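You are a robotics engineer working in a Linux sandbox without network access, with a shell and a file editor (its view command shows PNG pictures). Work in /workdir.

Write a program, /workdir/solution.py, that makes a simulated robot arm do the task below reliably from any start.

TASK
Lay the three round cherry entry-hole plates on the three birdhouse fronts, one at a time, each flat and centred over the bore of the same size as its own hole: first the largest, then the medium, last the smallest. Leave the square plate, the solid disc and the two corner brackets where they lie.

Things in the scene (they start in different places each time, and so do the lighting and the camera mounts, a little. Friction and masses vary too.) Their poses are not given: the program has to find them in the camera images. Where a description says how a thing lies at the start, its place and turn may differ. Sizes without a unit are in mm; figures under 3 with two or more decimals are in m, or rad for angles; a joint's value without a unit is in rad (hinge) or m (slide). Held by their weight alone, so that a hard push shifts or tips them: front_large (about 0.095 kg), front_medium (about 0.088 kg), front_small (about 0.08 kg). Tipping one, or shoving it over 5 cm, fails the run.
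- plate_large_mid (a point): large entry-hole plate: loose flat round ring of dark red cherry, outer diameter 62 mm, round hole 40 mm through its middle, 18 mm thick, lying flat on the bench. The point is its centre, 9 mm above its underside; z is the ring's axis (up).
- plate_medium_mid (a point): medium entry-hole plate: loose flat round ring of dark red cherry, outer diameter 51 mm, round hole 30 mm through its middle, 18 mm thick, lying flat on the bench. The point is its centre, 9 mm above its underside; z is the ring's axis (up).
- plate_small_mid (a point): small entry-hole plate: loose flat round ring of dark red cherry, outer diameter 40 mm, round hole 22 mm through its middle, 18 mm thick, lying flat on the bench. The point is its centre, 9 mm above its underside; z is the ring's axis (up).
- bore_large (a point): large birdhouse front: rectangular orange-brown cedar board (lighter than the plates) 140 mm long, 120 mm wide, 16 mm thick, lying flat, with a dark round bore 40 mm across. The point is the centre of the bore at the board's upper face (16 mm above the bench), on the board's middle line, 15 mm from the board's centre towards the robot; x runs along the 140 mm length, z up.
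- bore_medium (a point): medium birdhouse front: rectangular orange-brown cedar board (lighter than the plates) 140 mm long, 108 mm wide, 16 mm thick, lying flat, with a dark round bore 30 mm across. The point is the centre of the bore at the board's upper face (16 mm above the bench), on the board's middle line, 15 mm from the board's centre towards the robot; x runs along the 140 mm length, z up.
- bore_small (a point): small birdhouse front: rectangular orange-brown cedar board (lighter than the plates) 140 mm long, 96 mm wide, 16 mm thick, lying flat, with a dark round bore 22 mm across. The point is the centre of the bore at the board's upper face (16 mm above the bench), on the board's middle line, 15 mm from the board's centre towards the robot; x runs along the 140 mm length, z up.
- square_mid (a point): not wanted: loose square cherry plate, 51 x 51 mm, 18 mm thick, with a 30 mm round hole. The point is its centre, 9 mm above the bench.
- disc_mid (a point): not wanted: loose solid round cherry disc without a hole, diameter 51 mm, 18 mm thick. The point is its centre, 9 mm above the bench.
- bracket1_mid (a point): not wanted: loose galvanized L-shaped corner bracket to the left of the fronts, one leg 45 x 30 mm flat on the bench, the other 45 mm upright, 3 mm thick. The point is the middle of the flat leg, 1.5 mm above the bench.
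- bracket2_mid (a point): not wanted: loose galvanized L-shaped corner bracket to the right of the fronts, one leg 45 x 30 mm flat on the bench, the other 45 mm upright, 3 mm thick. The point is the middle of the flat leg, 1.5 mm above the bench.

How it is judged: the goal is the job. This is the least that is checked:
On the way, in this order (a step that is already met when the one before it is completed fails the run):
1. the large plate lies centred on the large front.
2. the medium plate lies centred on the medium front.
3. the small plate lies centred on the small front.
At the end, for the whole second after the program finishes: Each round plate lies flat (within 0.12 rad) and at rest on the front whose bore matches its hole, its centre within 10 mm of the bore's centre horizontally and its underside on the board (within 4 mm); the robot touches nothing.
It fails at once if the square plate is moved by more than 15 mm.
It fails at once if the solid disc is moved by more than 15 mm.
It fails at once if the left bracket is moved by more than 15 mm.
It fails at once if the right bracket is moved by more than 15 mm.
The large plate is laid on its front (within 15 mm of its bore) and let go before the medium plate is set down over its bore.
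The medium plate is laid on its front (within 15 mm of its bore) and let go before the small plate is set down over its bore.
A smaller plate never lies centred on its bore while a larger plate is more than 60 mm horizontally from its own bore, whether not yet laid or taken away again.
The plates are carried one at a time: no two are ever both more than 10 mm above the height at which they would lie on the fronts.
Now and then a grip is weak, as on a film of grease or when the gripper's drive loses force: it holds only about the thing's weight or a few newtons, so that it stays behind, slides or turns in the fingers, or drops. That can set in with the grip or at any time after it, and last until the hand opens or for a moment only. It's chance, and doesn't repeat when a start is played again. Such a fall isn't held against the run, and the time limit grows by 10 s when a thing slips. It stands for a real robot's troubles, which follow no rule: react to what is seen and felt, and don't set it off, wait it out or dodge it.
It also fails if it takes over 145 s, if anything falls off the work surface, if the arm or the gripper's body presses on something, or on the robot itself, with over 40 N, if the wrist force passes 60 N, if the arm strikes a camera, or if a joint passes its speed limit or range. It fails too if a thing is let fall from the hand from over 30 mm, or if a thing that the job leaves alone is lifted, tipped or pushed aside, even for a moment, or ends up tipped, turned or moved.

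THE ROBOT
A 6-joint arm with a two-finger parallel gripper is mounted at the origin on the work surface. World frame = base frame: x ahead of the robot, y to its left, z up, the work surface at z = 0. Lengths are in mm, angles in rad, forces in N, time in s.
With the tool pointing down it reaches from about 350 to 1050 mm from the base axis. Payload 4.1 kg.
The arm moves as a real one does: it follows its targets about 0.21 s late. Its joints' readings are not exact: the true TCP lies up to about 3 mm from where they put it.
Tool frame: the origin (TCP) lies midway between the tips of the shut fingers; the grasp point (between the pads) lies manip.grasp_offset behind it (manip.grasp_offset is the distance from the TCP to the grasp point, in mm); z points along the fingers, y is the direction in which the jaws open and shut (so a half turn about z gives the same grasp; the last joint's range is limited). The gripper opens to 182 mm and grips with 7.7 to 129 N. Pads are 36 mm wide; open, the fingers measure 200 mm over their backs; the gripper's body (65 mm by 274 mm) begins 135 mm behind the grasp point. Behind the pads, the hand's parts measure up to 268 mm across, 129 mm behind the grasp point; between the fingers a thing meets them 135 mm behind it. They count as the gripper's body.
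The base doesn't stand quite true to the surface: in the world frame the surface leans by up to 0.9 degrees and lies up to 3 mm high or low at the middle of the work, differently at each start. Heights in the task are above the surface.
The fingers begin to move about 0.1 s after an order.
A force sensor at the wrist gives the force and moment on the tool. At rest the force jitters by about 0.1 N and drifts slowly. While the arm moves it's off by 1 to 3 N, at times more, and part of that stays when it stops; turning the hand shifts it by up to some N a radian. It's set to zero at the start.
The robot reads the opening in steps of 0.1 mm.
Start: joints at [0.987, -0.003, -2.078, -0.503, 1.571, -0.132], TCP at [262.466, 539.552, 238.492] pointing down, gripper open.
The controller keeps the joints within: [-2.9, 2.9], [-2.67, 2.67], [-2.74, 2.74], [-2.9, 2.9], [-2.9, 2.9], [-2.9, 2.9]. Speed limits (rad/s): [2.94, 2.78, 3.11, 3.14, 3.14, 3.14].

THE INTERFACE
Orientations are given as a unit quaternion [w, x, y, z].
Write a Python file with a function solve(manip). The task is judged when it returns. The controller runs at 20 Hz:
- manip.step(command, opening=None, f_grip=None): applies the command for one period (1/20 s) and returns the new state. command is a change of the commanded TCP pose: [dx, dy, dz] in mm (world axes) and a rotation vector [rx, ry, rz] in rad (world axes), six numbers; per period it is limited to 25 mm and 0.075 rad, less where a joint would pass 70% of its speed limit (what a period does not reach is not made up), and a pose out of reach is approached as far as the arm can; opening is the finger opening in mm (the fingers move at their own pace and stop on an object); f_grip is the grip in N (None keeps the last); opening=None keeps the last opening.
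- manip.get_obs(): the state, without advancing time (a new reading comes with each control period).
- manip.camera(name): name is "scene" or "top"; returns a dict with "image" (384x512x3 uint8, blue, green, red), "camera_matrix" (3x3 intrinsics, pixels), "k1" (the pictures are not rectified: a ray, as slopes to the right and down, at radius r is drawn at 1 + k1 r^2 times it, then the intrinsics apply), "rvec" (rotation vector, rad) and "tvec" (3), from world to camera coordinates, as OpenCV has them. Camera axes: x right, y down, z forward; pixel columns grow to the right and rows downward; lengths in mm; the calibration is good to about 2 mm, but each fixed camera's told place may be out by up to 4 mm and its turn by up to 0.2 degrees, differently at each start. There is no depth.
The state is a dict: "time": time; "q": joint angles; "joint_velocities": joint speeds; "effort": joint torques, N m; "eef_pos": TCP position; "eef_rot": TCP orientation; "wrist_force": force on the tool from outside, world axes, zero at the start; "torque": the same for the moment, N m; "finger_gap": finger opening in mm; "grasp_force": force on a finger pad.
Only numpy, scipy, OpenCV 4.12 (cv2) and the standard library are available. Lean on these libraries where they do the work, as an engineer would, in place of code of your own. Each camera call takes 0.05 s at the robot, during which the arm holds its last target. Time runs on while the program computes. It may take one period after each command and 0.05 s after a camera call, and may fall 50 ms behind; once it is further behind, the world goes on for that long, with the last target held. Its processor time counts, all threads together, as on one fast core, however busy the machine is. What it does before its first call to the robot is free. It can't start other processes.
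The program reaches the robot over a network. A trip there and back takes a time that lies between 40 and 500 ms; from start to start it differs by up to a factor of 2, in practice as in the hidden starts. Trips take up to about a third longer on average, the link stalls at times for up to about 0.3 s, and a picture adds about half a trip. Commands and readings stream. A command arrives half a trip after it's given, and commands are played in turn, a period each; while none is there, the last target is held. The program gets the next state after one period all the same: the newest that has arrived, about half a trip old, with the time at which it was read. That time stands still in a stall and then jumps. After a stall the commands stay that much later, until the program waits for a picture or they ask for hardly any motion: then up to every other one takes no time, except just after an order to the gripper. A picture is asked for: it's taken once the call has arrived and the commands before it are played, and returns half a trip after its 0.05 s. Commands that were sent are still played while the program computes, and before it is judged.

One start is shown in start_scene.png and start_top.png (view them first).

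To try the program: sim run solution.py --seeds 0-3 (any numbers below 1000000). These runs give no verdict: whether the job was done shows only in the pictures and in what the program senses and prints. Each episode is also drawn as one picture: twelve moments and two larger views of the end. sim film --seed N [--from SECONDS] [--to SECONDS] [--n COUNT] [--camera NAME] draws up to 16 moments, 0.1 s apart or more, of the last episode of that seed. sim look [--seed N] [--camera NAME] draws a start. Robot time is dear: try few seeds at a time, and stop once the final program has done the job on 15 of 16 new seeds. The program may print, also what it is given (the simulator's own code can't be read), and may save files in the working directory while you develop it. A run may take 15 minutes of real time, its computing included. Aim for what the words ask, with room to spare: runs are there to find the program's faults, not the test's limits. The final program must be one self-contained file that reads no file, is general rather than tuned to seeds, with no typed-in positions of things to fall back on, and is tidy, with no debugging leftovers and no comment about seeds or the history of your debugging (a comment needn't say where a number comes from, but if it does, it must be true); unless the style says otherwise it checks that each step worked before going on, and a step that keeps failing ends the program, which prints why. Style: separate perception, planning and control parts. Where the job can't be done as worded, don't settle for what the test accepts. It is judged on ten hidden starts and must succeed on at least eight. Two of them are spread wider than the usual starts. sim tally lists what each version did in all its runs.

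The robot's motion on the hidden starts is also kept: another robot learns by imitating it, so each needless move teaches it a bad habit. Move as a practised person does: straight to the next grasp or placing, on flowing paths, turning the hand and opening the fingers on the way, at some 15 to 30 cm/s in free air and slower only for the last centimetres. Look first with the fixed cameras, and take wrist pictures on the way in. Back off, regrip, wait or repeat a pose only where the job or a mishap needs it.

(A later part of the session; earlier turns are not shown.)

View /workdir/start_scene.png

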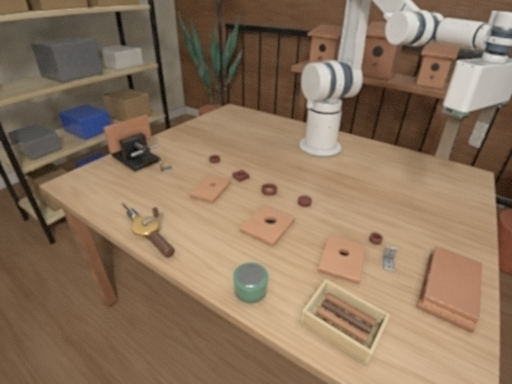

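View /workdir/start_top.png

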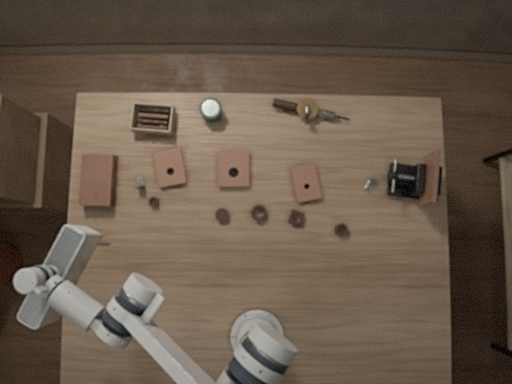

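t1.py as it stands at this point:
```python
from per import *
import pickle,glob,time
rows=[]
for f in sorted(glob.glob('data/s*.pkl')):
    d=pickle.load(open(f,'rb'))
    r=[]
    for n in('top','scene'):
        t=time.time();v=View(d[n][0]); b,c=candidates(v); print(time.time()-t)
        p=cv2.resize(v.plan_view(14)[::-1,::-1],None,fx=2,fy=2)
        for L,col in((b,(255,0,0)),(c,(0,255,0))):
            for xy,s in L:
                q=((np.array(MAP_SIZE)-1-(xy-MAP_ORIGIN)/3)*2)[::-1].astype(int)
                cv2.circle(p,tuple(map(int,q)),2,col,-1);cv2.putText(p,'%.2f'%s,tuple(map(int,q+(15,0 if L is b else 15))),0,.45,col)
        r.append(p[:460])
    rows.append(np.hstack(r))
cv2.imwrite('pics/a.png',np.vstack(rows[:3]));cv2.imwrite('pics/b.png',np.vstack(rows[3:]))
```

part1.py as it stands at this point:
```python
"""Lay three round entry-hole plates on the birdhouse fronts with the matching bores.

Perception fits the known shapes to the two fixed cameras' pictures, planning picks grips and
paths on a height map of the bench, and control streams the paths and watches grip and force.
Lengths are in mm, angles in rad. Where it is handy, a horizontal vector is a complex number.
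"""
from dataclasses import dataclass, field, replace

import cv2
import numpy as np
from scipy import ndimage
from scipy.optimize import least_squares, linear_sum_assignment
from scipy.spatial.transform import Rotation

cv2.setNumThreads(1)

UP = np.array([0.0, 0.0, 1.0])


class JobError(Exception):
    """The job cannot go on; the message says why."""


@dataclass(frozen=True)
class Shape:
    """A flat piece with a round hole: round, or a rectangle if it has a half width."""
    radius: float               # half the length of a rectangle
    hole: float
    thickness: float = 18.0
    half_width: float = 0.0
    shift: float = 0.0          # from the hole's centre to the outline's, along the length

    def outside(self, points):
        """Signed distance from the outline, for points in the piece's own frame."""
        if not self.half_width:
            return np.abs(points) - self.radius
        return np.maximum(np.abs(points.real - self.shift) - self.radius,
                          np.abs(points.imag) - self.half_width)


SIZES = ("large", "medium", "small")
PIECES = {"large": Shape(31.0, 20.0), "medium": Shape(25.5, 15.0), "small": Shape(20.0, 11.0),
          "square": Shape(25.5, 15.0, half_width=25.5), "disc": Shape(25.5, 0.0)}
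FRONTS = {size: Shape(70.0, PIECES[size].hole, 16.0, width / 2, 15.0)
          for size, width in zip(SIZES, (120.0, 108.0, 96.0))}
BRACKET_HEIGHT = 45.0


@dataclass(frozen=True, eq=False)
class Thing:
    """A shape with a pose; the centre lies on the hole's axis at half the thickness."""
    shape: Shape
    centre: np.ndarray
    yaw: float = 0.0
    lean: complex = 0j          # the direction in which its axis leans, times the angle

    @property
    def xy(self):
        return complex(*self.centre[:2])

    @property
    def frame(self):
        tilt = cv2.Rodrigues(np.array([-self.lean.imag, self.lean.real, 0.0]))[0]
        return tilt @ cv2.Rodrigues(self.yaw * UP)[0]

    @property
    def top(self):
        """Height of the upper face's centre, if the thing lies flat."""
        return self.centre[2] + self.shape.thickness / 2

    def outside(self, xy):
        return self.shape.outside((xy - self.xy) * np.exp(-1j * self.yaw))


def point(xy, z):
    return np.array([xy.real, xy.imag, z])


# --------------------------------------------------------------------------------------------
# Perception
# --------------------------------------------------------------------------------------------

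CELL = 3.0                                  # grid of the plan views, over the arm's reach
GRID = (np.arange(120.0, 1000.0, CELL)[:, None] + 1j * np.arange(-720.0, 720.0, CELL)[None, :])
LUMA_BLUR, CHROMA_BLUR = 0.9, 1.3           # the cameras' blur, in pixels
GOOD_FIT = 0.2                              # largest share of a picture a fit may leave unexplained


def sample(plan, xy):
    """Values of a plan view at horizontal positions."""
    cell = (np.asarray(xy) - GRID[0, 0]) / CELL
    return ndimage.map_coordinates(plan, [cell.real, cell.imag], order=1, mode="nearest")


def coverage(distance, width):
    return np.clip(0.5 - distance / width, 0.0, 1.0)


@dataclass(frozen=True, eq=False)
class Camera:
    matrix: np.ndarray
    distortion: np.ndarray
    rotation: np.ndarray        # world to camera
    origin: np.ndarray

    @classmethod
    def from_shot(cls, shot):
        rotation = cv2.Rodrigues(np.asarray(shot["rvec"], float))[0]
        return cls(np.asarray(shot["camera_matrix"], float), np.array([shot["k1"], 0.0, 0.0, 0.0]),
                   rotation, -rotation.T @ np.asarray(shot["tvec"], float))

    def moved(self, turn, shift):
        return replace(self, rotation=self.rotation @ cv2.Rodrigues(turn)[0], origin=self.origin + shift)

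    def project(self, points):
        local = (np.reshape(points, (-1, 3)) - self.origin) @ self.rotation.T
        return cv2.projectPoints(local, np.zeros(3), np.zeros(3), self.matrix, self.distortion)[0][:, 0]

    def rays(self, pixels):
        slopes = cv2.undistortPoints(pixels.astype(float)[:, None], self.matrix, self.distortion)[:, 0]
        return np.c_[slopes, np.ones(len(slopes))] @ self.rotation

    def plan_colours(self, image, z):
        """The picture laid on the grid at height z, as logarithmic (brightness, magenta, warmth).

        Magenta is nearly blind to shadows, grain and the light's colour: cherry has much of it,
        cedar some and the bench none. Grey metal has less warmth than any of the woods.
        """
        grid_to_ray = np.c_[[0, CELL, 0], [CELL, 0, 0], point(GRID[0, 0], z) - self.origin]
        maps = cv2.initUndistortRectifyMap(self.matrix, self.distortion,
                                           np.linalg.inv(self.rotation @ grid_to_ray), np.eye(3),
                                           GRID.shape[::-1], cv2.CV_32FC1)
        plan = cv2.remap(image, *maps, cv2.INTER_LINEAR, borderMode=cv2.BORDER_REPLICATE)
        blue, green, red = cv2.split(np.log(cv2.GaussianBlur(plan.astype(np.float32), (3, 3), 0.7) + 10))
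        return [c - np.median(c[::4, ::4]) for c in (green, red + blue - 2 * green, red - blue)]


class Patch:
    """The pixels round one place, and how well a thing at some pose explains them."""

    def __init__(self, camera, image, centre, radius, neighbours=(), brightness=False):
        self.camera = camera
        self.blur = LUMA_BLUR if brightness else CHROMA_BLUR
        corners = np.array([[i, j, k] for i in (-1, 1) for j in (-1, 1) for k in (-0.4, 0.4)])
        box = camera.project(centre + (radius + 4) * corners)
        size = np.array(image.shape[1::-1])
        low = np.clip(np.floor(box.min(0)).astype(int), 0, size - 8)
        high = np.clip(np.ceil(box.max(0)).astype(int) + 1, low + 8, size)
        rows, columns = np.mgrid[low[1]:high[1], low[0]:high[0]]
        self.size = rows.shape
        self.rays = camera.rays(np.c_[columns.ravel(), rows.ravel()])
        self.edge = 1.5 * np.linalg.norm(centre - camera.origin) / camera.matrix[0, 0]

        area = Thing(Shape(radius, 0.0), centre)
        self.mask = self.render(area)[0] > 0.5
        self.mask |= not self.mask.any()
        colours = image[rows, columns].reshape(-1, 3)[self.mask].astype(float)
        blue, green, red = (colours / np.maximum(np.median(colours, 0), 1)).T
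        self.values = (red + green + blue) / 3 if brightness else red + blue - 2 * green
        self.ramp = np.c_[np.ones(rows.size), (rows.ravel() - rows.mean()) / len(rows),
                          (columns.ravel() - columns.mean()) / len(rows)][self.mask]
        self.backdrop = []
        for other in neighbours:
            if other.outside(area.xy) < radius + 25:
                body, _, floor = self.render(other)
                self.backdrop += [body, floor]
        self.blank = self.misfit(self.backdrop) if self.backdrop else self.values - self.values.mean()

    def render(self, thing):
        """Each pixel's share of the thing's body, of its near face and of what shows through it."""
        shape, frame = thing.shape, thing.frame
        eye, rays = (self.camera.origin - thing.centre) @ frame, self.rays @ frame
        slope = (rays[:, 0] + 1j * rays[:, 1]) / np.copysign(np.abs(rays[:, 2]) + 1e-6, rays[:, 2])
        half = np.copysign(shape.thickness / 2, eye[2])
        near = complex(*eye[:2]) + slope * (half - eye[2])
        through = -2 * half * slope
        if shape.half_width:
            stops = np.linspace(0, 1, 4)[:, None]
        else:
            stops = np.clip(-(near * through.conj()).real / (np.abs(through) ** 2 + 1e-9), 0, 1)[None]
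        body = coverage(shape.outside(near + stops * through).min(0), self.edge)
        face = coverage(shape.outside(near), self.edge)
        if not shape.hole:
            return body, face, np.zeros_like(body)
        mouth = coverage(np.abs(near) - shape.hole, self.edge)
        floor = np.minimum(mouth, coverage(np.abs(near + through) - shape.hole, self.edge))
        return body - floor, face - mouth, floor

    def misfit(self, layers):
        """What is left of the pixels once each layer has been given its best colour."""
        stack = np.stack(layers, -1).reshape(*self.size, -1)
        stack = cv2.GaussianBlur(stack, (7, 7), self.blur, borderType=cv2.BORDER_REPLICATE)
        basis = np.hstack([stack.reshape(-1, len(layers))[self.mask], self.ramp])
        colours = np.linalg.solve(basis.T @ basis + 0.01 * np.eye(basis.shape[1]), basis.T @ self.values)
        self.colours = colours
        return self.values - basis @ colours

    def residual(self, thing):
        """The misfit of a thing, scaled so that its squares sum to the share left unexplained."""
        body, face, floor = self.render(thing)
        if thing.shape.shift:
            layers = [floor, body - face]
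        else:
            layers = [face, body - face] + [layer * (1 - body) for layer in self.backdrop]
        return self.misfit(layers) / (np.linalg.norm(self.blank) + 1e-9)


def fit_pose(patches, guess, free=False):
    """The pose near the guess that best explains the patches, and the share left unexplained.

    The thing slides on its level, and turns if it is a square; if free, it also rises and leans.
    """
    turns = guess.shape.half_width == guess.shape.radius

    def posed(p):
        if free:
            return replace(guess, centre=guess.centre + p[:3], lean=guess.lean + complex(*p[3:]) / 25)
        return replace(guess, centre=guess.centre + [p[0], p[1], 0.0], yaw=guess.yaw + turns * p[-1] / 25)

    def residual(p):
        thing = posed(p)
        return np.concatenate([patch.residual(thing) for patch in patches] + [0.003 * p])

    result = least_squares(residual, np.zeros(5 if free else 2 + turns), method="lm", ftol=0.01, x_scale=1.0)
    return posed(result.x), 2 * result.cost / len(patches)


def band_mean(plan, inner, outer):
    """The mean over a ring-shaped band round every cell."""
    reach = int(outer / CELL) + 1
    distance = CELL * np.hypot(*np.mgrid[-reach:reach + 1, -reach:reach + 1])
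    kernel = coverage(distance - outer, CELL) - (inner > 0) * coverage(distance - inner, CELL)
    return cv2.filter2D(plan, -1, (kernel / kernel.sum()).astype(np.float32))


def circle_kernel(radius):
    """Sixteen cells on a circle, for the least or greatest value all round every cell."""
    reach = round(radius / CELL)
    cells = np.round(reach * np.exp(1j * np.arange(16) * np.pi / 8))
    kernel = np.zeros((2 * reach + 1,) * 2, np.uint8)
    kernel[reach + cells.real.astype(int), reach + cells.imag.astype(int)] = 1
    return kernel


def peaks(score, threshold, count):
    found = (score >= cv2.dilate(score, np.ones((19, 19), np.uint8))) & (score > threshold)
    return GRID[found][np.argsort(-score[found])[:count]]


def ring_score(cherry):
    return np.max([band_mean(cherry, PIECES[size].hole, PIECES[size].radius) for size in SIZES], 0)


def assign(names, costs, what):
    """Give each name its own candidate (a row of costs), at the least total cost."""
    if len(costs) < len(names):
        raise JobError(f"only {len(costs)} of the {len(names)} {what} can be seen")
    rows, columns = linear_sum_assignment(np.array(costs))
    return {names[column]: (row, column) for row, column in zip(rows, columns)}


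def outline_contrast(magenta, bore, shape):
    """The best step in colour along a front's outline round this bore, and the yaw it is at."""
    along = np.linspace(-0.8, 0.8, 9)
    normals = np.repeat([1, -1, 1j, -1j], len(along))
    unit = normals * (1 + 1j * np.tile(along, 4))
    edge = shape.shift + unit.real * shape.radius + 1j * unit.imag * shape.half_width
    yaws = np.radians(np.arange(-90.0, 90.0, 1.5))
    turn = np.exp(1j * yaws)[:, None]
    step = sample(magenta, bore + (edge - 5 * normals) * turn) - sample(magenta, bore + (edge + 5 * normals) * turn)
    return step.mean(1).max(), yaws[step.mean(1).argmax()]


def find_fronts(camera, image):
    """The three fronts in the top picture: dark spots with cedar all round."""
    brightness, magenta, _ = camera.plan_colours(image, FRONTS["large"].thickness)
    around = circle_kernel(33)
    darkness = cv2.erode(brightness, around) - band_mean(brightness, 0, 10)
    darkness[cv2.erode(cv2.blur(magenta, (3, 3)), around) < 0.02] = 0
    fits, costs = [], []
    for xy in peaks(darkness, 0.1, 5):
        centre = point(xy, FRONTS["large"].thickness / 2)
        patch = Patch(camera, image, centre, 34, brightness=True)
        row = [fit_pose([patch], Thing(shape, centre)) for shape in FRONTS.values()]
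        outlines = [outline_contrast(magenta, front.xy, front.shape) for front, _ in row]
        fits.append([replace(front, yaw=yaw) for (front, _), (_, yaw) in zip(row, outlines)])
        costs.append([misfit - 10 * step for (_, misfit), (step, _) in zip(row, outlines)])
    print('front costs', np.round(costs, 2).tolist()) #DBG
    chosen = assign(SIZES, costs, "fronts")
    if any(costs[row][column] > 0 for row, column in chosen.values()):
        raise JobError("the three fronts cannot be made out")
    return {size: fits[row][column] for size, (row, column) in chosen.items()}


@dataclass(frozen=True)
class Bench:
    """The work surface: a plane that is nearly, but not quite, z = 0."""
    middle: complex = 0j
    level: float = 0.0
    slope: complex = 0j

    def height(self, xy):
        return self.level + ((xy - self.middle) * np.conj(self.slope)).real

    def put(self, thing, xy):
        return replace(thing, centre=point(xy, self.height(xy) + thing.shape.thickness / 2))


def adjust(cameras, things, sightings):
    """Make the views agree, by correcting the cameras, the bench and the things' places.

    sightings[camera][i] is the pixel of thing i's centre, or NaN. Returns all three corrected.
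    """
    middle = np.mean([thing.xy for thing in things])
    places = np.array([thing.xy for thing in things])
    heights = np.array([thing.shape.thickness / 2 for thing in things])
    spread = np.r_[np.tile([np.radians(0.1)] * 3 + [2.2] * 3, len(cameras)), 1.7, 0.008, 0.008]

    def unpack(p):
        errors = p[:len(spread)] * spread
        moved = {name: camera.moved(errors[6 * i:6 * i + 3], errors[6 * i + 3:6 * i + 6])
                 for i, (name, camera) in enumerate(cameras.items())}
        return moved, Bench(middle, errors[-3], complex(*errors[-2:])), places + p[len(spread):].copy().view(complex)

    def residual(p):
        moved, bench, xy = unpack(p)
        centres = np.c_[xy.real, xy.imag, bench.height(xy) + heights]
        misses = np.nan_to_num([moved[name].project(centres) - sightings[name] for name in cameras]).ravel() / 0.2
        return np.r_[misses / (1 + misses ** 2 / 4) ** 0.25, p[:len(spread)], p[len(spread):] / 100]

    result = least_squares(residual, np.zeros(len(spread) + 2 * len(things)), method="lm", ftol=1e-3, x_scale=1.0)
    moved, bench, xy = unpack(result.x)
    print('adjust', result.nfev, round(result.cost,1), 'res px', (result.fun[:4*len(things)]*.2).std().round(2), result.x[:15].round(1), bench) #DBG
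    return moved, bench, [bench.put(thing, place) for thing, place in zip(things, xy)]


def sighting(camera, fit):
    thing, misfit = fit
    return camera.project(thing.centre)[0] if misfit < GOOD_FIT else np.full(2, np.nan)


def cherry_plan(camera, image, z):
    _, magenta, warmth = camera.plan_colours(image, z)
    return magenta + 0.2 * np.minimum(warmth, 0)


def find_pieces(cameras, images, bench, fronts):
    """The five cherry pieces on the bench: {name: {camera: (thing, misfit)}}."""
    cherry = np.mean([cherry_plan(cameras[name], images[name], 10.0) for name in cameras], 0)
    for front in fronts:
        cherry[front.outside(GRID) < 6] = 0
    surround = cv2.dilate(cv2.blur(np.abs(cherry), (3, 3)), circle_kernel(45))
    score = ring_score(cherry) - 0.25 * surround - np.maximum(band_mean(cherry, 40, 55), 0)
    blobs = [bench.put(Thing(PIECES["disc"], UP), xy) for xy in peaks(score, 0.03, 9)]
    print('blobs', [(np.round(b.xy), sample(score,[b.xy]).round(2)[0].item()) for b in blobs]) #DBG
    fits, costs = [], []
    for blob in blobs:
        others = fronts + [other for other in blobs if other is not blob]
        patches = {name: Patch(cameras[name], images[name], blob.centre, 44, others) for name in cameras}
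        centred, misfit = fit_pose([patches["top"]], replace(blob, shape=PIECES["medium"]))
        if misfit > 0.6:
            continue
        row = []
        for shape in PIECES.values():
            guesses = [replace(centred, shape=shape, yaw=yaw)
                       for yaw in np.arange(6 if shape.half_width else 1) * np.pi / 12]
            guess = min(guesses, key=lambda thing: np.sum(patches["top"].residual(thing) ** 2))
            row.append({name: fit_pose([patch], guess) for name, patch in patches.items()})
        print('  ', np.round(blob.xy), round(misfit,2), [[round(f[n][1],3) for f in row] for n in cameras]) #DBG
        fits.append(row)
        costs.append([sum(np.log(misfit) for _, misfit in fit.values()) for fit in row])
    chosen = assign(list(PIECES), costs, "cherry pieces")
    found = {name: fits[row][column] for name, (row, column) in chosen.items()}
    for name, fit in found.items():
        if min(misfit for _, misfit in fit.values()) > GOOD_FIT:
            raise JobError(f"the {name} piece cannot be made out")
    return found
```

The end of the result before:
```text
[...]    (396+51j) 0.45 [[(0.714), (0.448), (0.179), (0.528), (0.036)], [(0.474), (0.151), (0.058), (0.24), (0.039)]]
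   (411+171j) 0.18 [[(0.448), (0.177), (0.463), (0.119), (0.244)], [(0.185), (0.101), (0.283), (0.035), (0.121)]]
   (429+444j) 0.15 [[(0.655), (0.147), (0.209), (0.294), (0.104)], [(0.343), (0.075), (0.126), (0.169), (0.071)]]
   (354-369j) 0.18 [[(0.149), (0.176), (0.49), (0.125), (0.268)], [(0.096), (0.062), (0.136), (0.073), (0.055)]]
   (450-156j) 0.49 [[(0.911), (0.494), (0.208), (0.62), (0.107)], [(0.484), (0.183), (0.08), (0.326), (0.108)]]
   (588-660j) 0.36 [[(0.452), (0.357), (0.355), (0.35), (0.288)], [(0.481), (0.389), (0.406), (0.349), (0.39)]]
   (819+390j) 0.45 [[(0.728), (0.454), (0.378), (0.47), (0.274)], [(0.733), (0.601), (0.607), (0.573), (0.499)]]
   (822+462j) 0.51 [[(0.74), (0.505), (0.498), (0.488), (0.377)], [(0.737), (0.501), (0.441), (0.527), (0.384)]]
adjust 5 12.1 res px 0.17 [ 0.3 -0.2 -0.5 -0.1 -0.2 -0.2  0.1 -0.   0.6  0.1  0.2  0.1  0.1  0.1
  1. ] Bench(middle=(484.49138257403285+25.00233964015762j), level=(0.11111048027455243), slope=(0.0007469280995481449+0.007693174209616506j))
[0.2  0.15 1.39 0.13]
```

```bash
cd /workdir; cat > t4.py <<'E'
import part1
from part1 import *
import pickle,glob,time,sys,builtins
T={0:dict(disc=516-351j,square=441+21j,medium=444+360j,large=462-81j,small=534+186j),
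1:dict(disc=423-123j,square=483-42j,medium=426-321j,large=456+456j,small=420+51j),
2:dict(disc=471+192j,square=426+348j,medium=402-333j,large=546+54j,small=522-192j),
3:dict(disc=294+465j,square=315-42j,medium=501-3j,large=507+114j,small=459-234j),
4:dict(disc=468-354j,square=489-183j,medium=426+0j,large=534+195j,small=444+399j),
5:dict(disc=396+51j,square=411+171j,medium=429+444j,large=354-369j,small=450-156j)}
part1.print=lambda *a:None
D=[]
for i,f in enumerate(sorted(glob.glob('data/s*.pkl'))):
    d=pickle.load(open(f,'rb'))
    told={n:Camera.from_shot(d[n][0]) for n in('top','scene')}; ims={n:d[n][0]['image'] for n in told}
    fr=find_fronts(told['top'],ims['top'])
    S={n:[sighting(told[n],fit_pose([Patch(told[n],ims[n],x.centre,x.shape.hole+16,brightness=True)],x)) for x in fr.values()] for n in told}
    cams,bench,fronts=adjust(told,list(fr.values()),S); D.append((cams,bench,fronts,ims,T[i]))
if __name__=='__main__':
  rows=[]
  for g,bl,shr in [(1,1.3,0),(1,1.7,0),(1,2.0,0),(2.2,1.3,0),(2.2,1.7,0),(2.2,2.0,0),(1,1.3,1.5),(1,1.7,1.5),(1,1.7,2.5),(2.2,1.7,1.5)]:
    part1.CHROMA_BLUR=bl; out={'top':[],'scene':[]}; row=[]
    for cams,bench,fronts,ims,t in D:
        th={k:bench.put(Thing(PIECES[k],UP),xy) for k,xy in t.items()}
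        for n in cams:
            im=255*(ims[n]/255.)**g
            for k,x in th.items():
                x=replace(x,shape=replace(x.shape,radius=x.shape.radius-shr,half_width=max(0,x.shape.half_width-shr),hole=x.shape.hole+shr*(x.shape.hole>0)))
                p=Patch(cams[n],im,x.centre,44,fronts+[o for kk,o in th.items() if kk!=k])
                a,m=min((fit_pose([p],replace(x,yaw=y)) for y in ((0,.5,1) if k=='square' else (0,))),key=lambda z:z[1]); out[n].append(m)
                if t is T[2] and n=='top':
                    r=p.residual(a)*np.linalg.norm(p.blank); A=np.zeros((2,p.mask.size)); A[0,p.mask]=p.values;A[1,p.mask]=r*3
                    row.append(cv2.resize(np.clip(100+np.hstack(A.reshape(2,*p.size))*700,0,255).astype(np.uint8),(320,160),interpolation=0))
    rows.append(np.hstack(row))
    print(g,bl,shr,[np.reshape(out[n],(-1,5)).mean(0).round(3) for n in out])
  cv2.imwrite('pics/a.png',np.vstack(rows))
E
sed -i 's/(7, 7), self.blur/(9, 9), self.blur/' part1.py; OMP_NUM_THREADS=1 python3 t4.py
```

View /workdir/pics/a.png

```text
1 1.3 0 [array([0.038, 0.127, 0.161, 0.165, 0.227]), array([0.05 , 0.072, 0.09 , 0.1  , 0.086])]
1 1.7 0 [array([0.024, 0.083, 0.107, 0.125, 0.155]), array([0.033, 0.045, 0.067, 0.065, 0.063])]
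1 2.0 0 [array([0.019, 0.061, 0.083, 0.103, 0.125]), array([0.027, 0.034, 0.058, 0.05 , 0.055])]
2.2 1.3 0 [array([0.069, 0.186, 0.233, 0.224, 0.374]), array([0.076, 0.069, 0.114, 0.097, 0.154])]
2.2 1.7 0 [array([0.05 , 0.129, 0.169, 0.172, 0.306]), array([0.057, 0.06 , 0.104, 0.075, 0.136])]
2.2 2.0 0 [array([0.042, 0.097, 0.137, 0.142, 0.276]), array([0.049, 0.06 , 0.104, 0.067, 0.131])]
1 1.3 1.5 [array([0.03 , 0.15 , 0.194, 0.191, 0.26 ]), array([0.042, 0.064, 0.09 , 0.111, 0.084])]
1 1.7 1.5 [array([0.018, 0.092, 0.121, 0.135, 0.167]), array([0.026, 0.04 , 0.065, 0.07 , 0.06 ])]
1 1.7 2.5 [array([0.018, 0.102, 0.13 , 0.142, 0.175]), array([0.029, 0.041, 0.064, 0.075, 0.059])]
2.2 1.7 1.5 [array([0.059, 0.155, 0.19 , 0.19 , 0.326]), array([0.065, 0.075, 0.119, 0.091, 0.159])]
```

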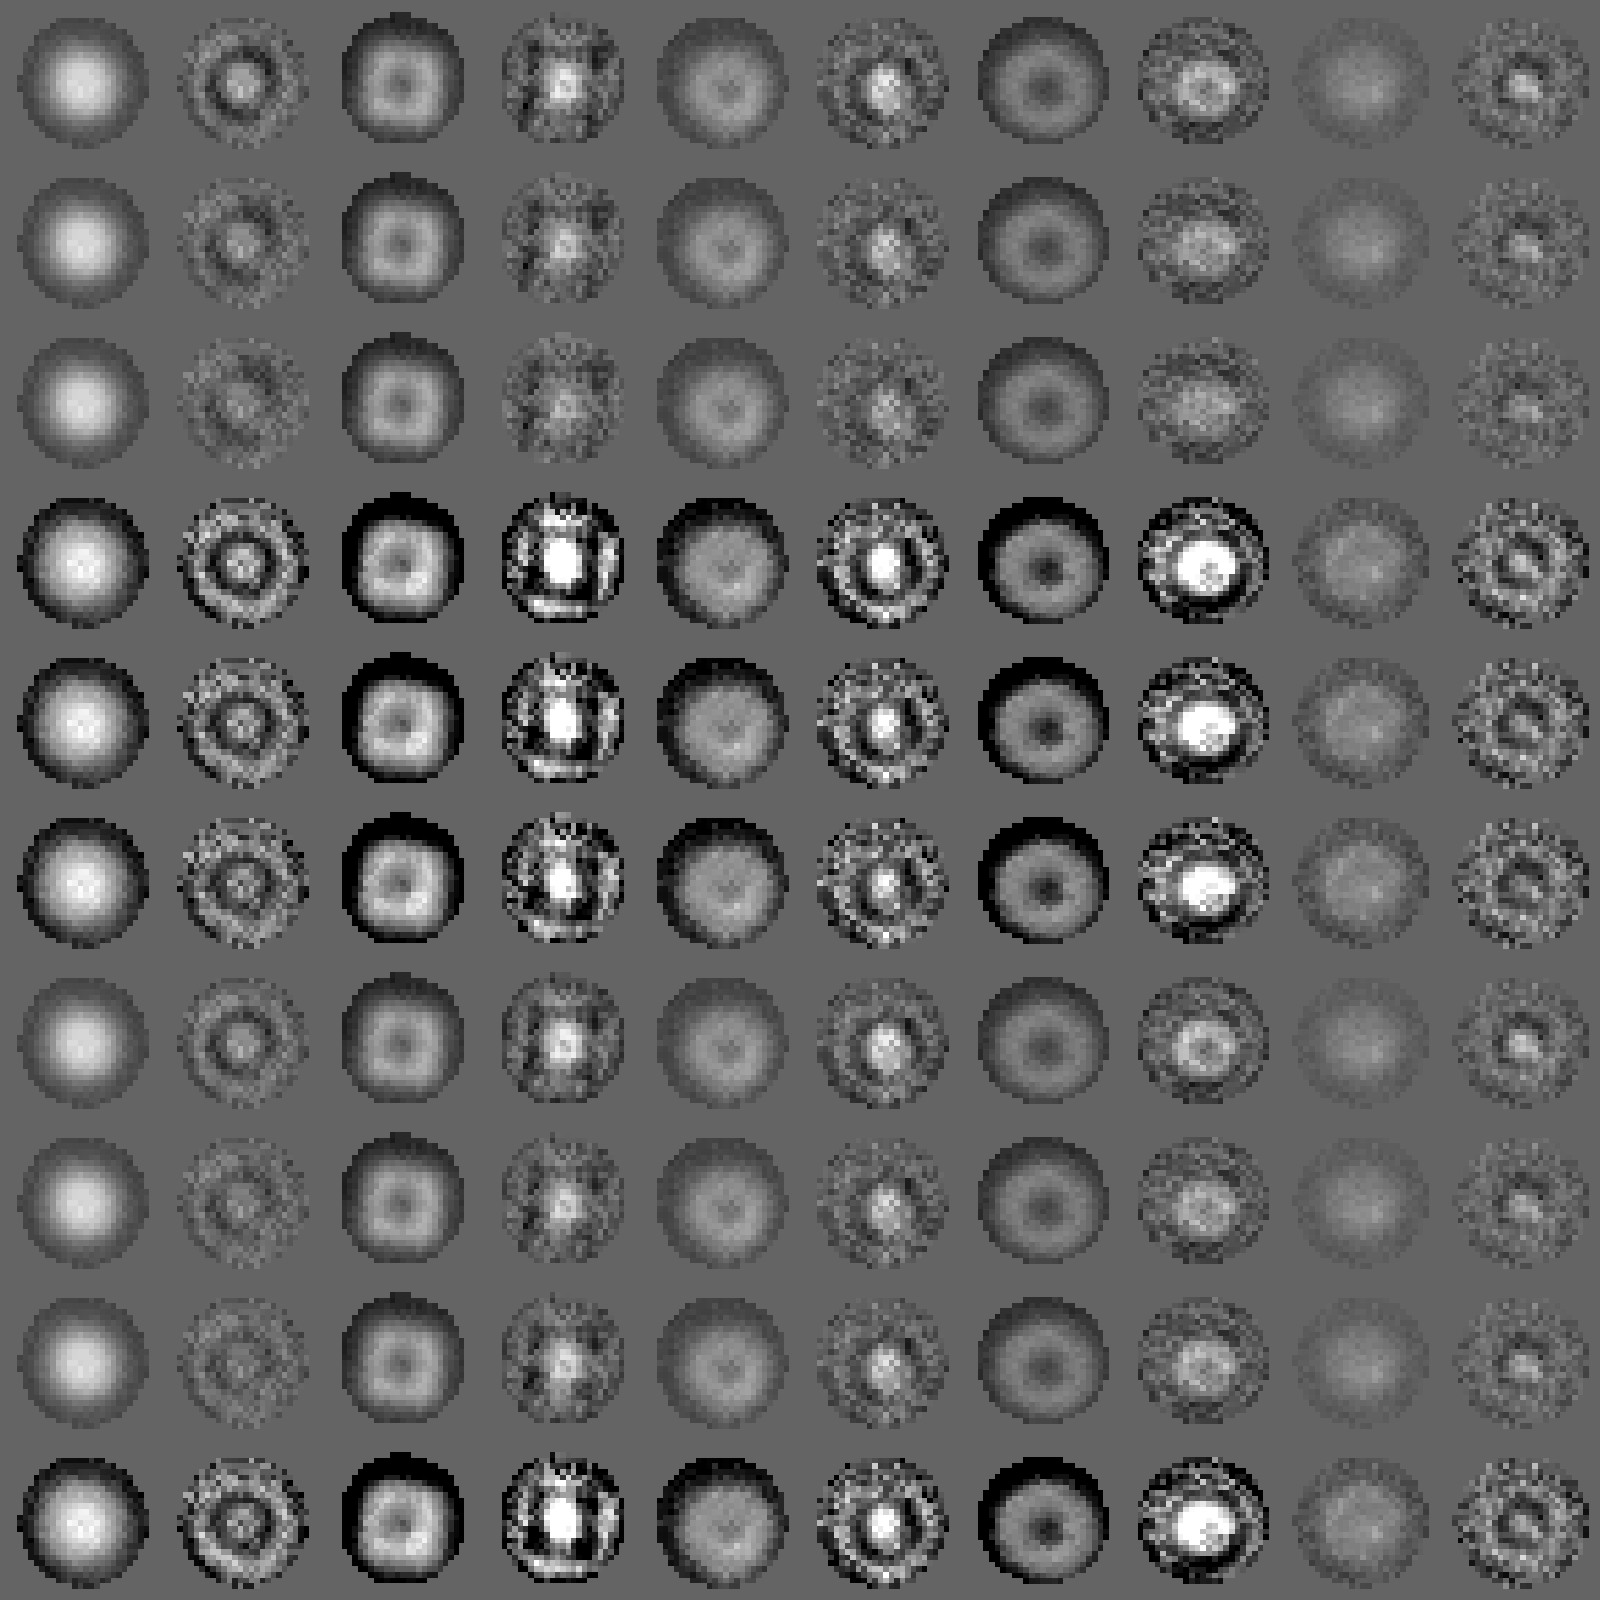

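```bash
cd /workdir; sed -i 's/(9, 9), self.blur/(0, 0), self.blur/' part1.py; cat > t5.py <<'E'
from t4 import *
np.set_printoptions(linewidth=200,suppress=True)
def resid(self,thing,mode):
    body,face,floor=self.render(thing)
    L=[face,body-face]+[l*(1-body) for l in self.backdrop]
    if mode>=1 and thing.shape.hole: L.append(floor)
    if mode>=2:
        for k in range(6):
            d=12*np.exp(1j*k*np.pi/3)
            s=self.render(replace(thing,centre=thing.centre+[d.real,d.imag,-9],shape=replace(thing.shape,thickness=1.)))[0]
            L.append(s*(1-body))
    return self.misfit(L)/np.linalg.norm(self.blank)
for lum,bl,mode in [(0,2.0,0),(0,2.4,0),(0,2.8,0),(0,3.2,0),(0,2.0,1),(0,2.4,1),(1,.6,1),(1,.9,1),(1,1.2,1),(1,.6,2),(1,.9,2)]:
    part1.CHROMA_BLUR=part1.LUMA_BLUR=bl; Patch.residual=lambda s,t:resid(s,t,mode)
    print(lum,bl,mode)
    for n in ('top','scene'):
      M=[]
      for cams,bench,fronts,ims,t in D:
        th={k:bench.put(Thing(PIECES[k],UP),t[k]) for k in PIECES}
        for k,x in th.items():
            p=Patch(cams[n],ims[n],x.centre,44,fronts+[o for kk,o in th.items() if kk!=k],brightness=lum)
            M.append([min(fit_pose([p],replace(x,shape=s,yaw=y))[1] for y in ((0,.5,1) if s.half_width else (0,))) for s in PIECES.values()])
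      M=np.log(M).reshape(-1,5,5); dg=np.einsum('nii->ni',M); R=M-dg[...,None]
      sw=(R+R.transpose(0,2,1)); iu=np.triu_indices(5,1)
      print('   ',n,np.exp(dg.mean(0)).round(3),'swap margins min',sw.min(0)[iu].round(2), 'single min',(R+9*np.eye(5)).min((0,2)).round(2))
E
OMP_NUM_THREADS=1 python3 t5.py
```

```text
0 2.0 0
    top [0.094 0.077 0.119 0.054 0.019] swap margins min [2.36 3.08 1.97 4.47 1.65 0.93 2.99 2.63 0.5  4.  ] single min [ 0.03  0.12 -0.26  0.08  0.61]
    scene [0.047 0.055 0.054 0.03  0.025] swap margins min [ 1.03  2.28  1.    2.28  0.5  -0.16  0.2   1.85 -0.07  1.73] single min [-0.54 -0.55  0.15 -0.44 -0.35]
0 2.4 0
    top [0.068 0.064 0.103 0.04  0.018] swap margins min [ 2.97  3.37  2.46  4.53  1.58  1.17  2.98  2.93 -0.11  4.31] single min [ 0.52  0.57 -0.04  0.39 -0.14]
    scene [0.039 0.05  0.053 0.024 0.021] swap margins min [ 0.9   1.72  0.94  2.49  0.43 -0.13  0.37  1.82 -0.15  1.43] single min [-0.51 -0.56  0.23 -0.46 -0.63]
0 2.8 0
    top [0.062 0.074 0.103 0.05  0.02 ] swap margins min [ 2.95  3.39  2.01  4.38  1.26  1.01  2.42  2.73 -0.34  3.75] single min [ 0.83  0.28 -0.01  0.57 -0.38]
    scene [0.042 0.05  0.056 0.024 0.021] swap margins min [ 0.82  1.49  0.63  2.26  0.23 -0.04  0.6   1.6  -0.04  1.25] single min [-0.31 -0.58  0.17 -0.22 -0.66]
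0 3.2 0
    top [0.09  0.096 0.107 0.08  0.023] swap margins min [ 2.12  2.77  0.98  4.21  0.9   0.67  1.82  1.98 -0.28  3.13] single min [ 0.67  0.01 -0.    0.28 -0.31]
    scene [0.053 0.052 0.062 0.028 0.023] swap margins min [0.7  1.21 0.14 1.86 0.35 0.04 0.64 1.3  0.03 1.33] single min [-0.2  -0.49  0.11 -0.12 -0.53]
0 2.0 1
    top [0.052 0.057 0.101 0.034 0.019] swap margins min [ 1.36  1.73  1.63  1.4   0.27  1.15  0.13  1.37 -0.32  1.6 ] single min [ 0.75  0.26 -0.15  0.62 -0.6 ]
    scene [0.032 0.033 0.052 0.022 0.025] swap margins min [-0.16  1.2   0.35  0.69 -0.43 -0.19 -0.44  1.43 -0.06  0.94] single min [ 0.27 -0.7  -0.32 -0.28 -0.56]
0 2.4 1
    top [0.053 0.061 0.097 0.038 0.018] swap margins min [ 0.98  1.29  1.39  1.71 -0.17  0.95  0.39  0.91 -0.46  1.62] single min [ 0.43 -0.2   0.    0.46 -0.47]
    scene [0.033 0.034 0.053 0.02  0.021] swap margins min [-0.21  0.71  0.09  0.37 -0.27  0.08 -0.58  1.64 -0.15  0.91] single min [ 0.04 -0.57 -0.36 -0.3  -0.69]
1 0.6 1
    top [0.099 0.084 0.083 0.123 0.108] swap margins min [1.13 0.97 0.82 0.52 1.17 0.98 0.01 1.82 1.19 0.69] single min [ 0.56  0.03 -0.15  0.1  -0.5 ]
    scene [0.075 0.065 0.072 0.057 0.057] swap margins min [ 1.41  2.91  1.14  1.48  0.52  1.59 -0.26  3.04  1.03  1.68] single min [-0.08 -0.61  0.76  0.61 -0.22]
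1 0.9 1
    top [0.084 0.072 0.07  0.106 0.095] swap margins min [ 1.19  1.4   0.94  0.56  1.2   0.98 -0.04  1.97  1.15  0.76] single min [ 0.56 -0.03  0.    0.12 -0.47]
    scene [0.059 0.05  0.057 0.043 0.042] swap margins min [ 1.64  2.9   1.38  1.78  0.39  1.79 -0.3   3.16  1.3   1.94] single min [-0.05 -0.71  0.89  0.48 -0.24]
1 1.2 1
    top [0.078 0.067 0.065 0.096 0.09 ] swap margins min [ 1.19  1.54  0.94  0.57  1.17  1.   -0.12  1.86  1.05  0.76] single min [ 0.5  -0.02  0.02  0.14 -0.43]
    scene [0.057 0.047 0.054 0.042 0.042] swap margins min [ 1.56  2.61  1.44  1.79  0.27  1.73 -0.28  3.07  1.41  1.82] single min [-0.02 -0.6   0.74  0.49 -0.21]
1 0.6 2
    top [0.057 0.053 0.055 0.059 0.04 ] swap margins min [1.33 0.67 1.31 1.16 0.92 1.07 0.25 1.79 0.97 1.57] single min [ 0.45 -0.02  0.01  0.39  0.11]
    scene [0.064 0.053 0.057 0.045 0.046] swap margins min [ 0.9   1.87  1.19  0.93  0.07  0.69 -0.29  2.38  1.06  1.3 ] single min [-0.47 -1.22  0.98  0.14 -0.63]
1 0.9 2
    top [0.047 0.046 0.047 0.052 0.036] swap margins min [1.38 0.51 1.32 1.21 0.77 1.26 0.11 1.75 0.76 1.43] single min [ 0.27 -0.14  0.1   0.39  0.08]
    scene [0.049 0.037 0.042 0.031 0.028] swap margins min [ 1.18  2.06  1.42  1.22  0.05  0.87 -0.22  2.68  1.18  1.7 ] single min [-0.19 -1.33  0.89  0.2  -0.15]
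```

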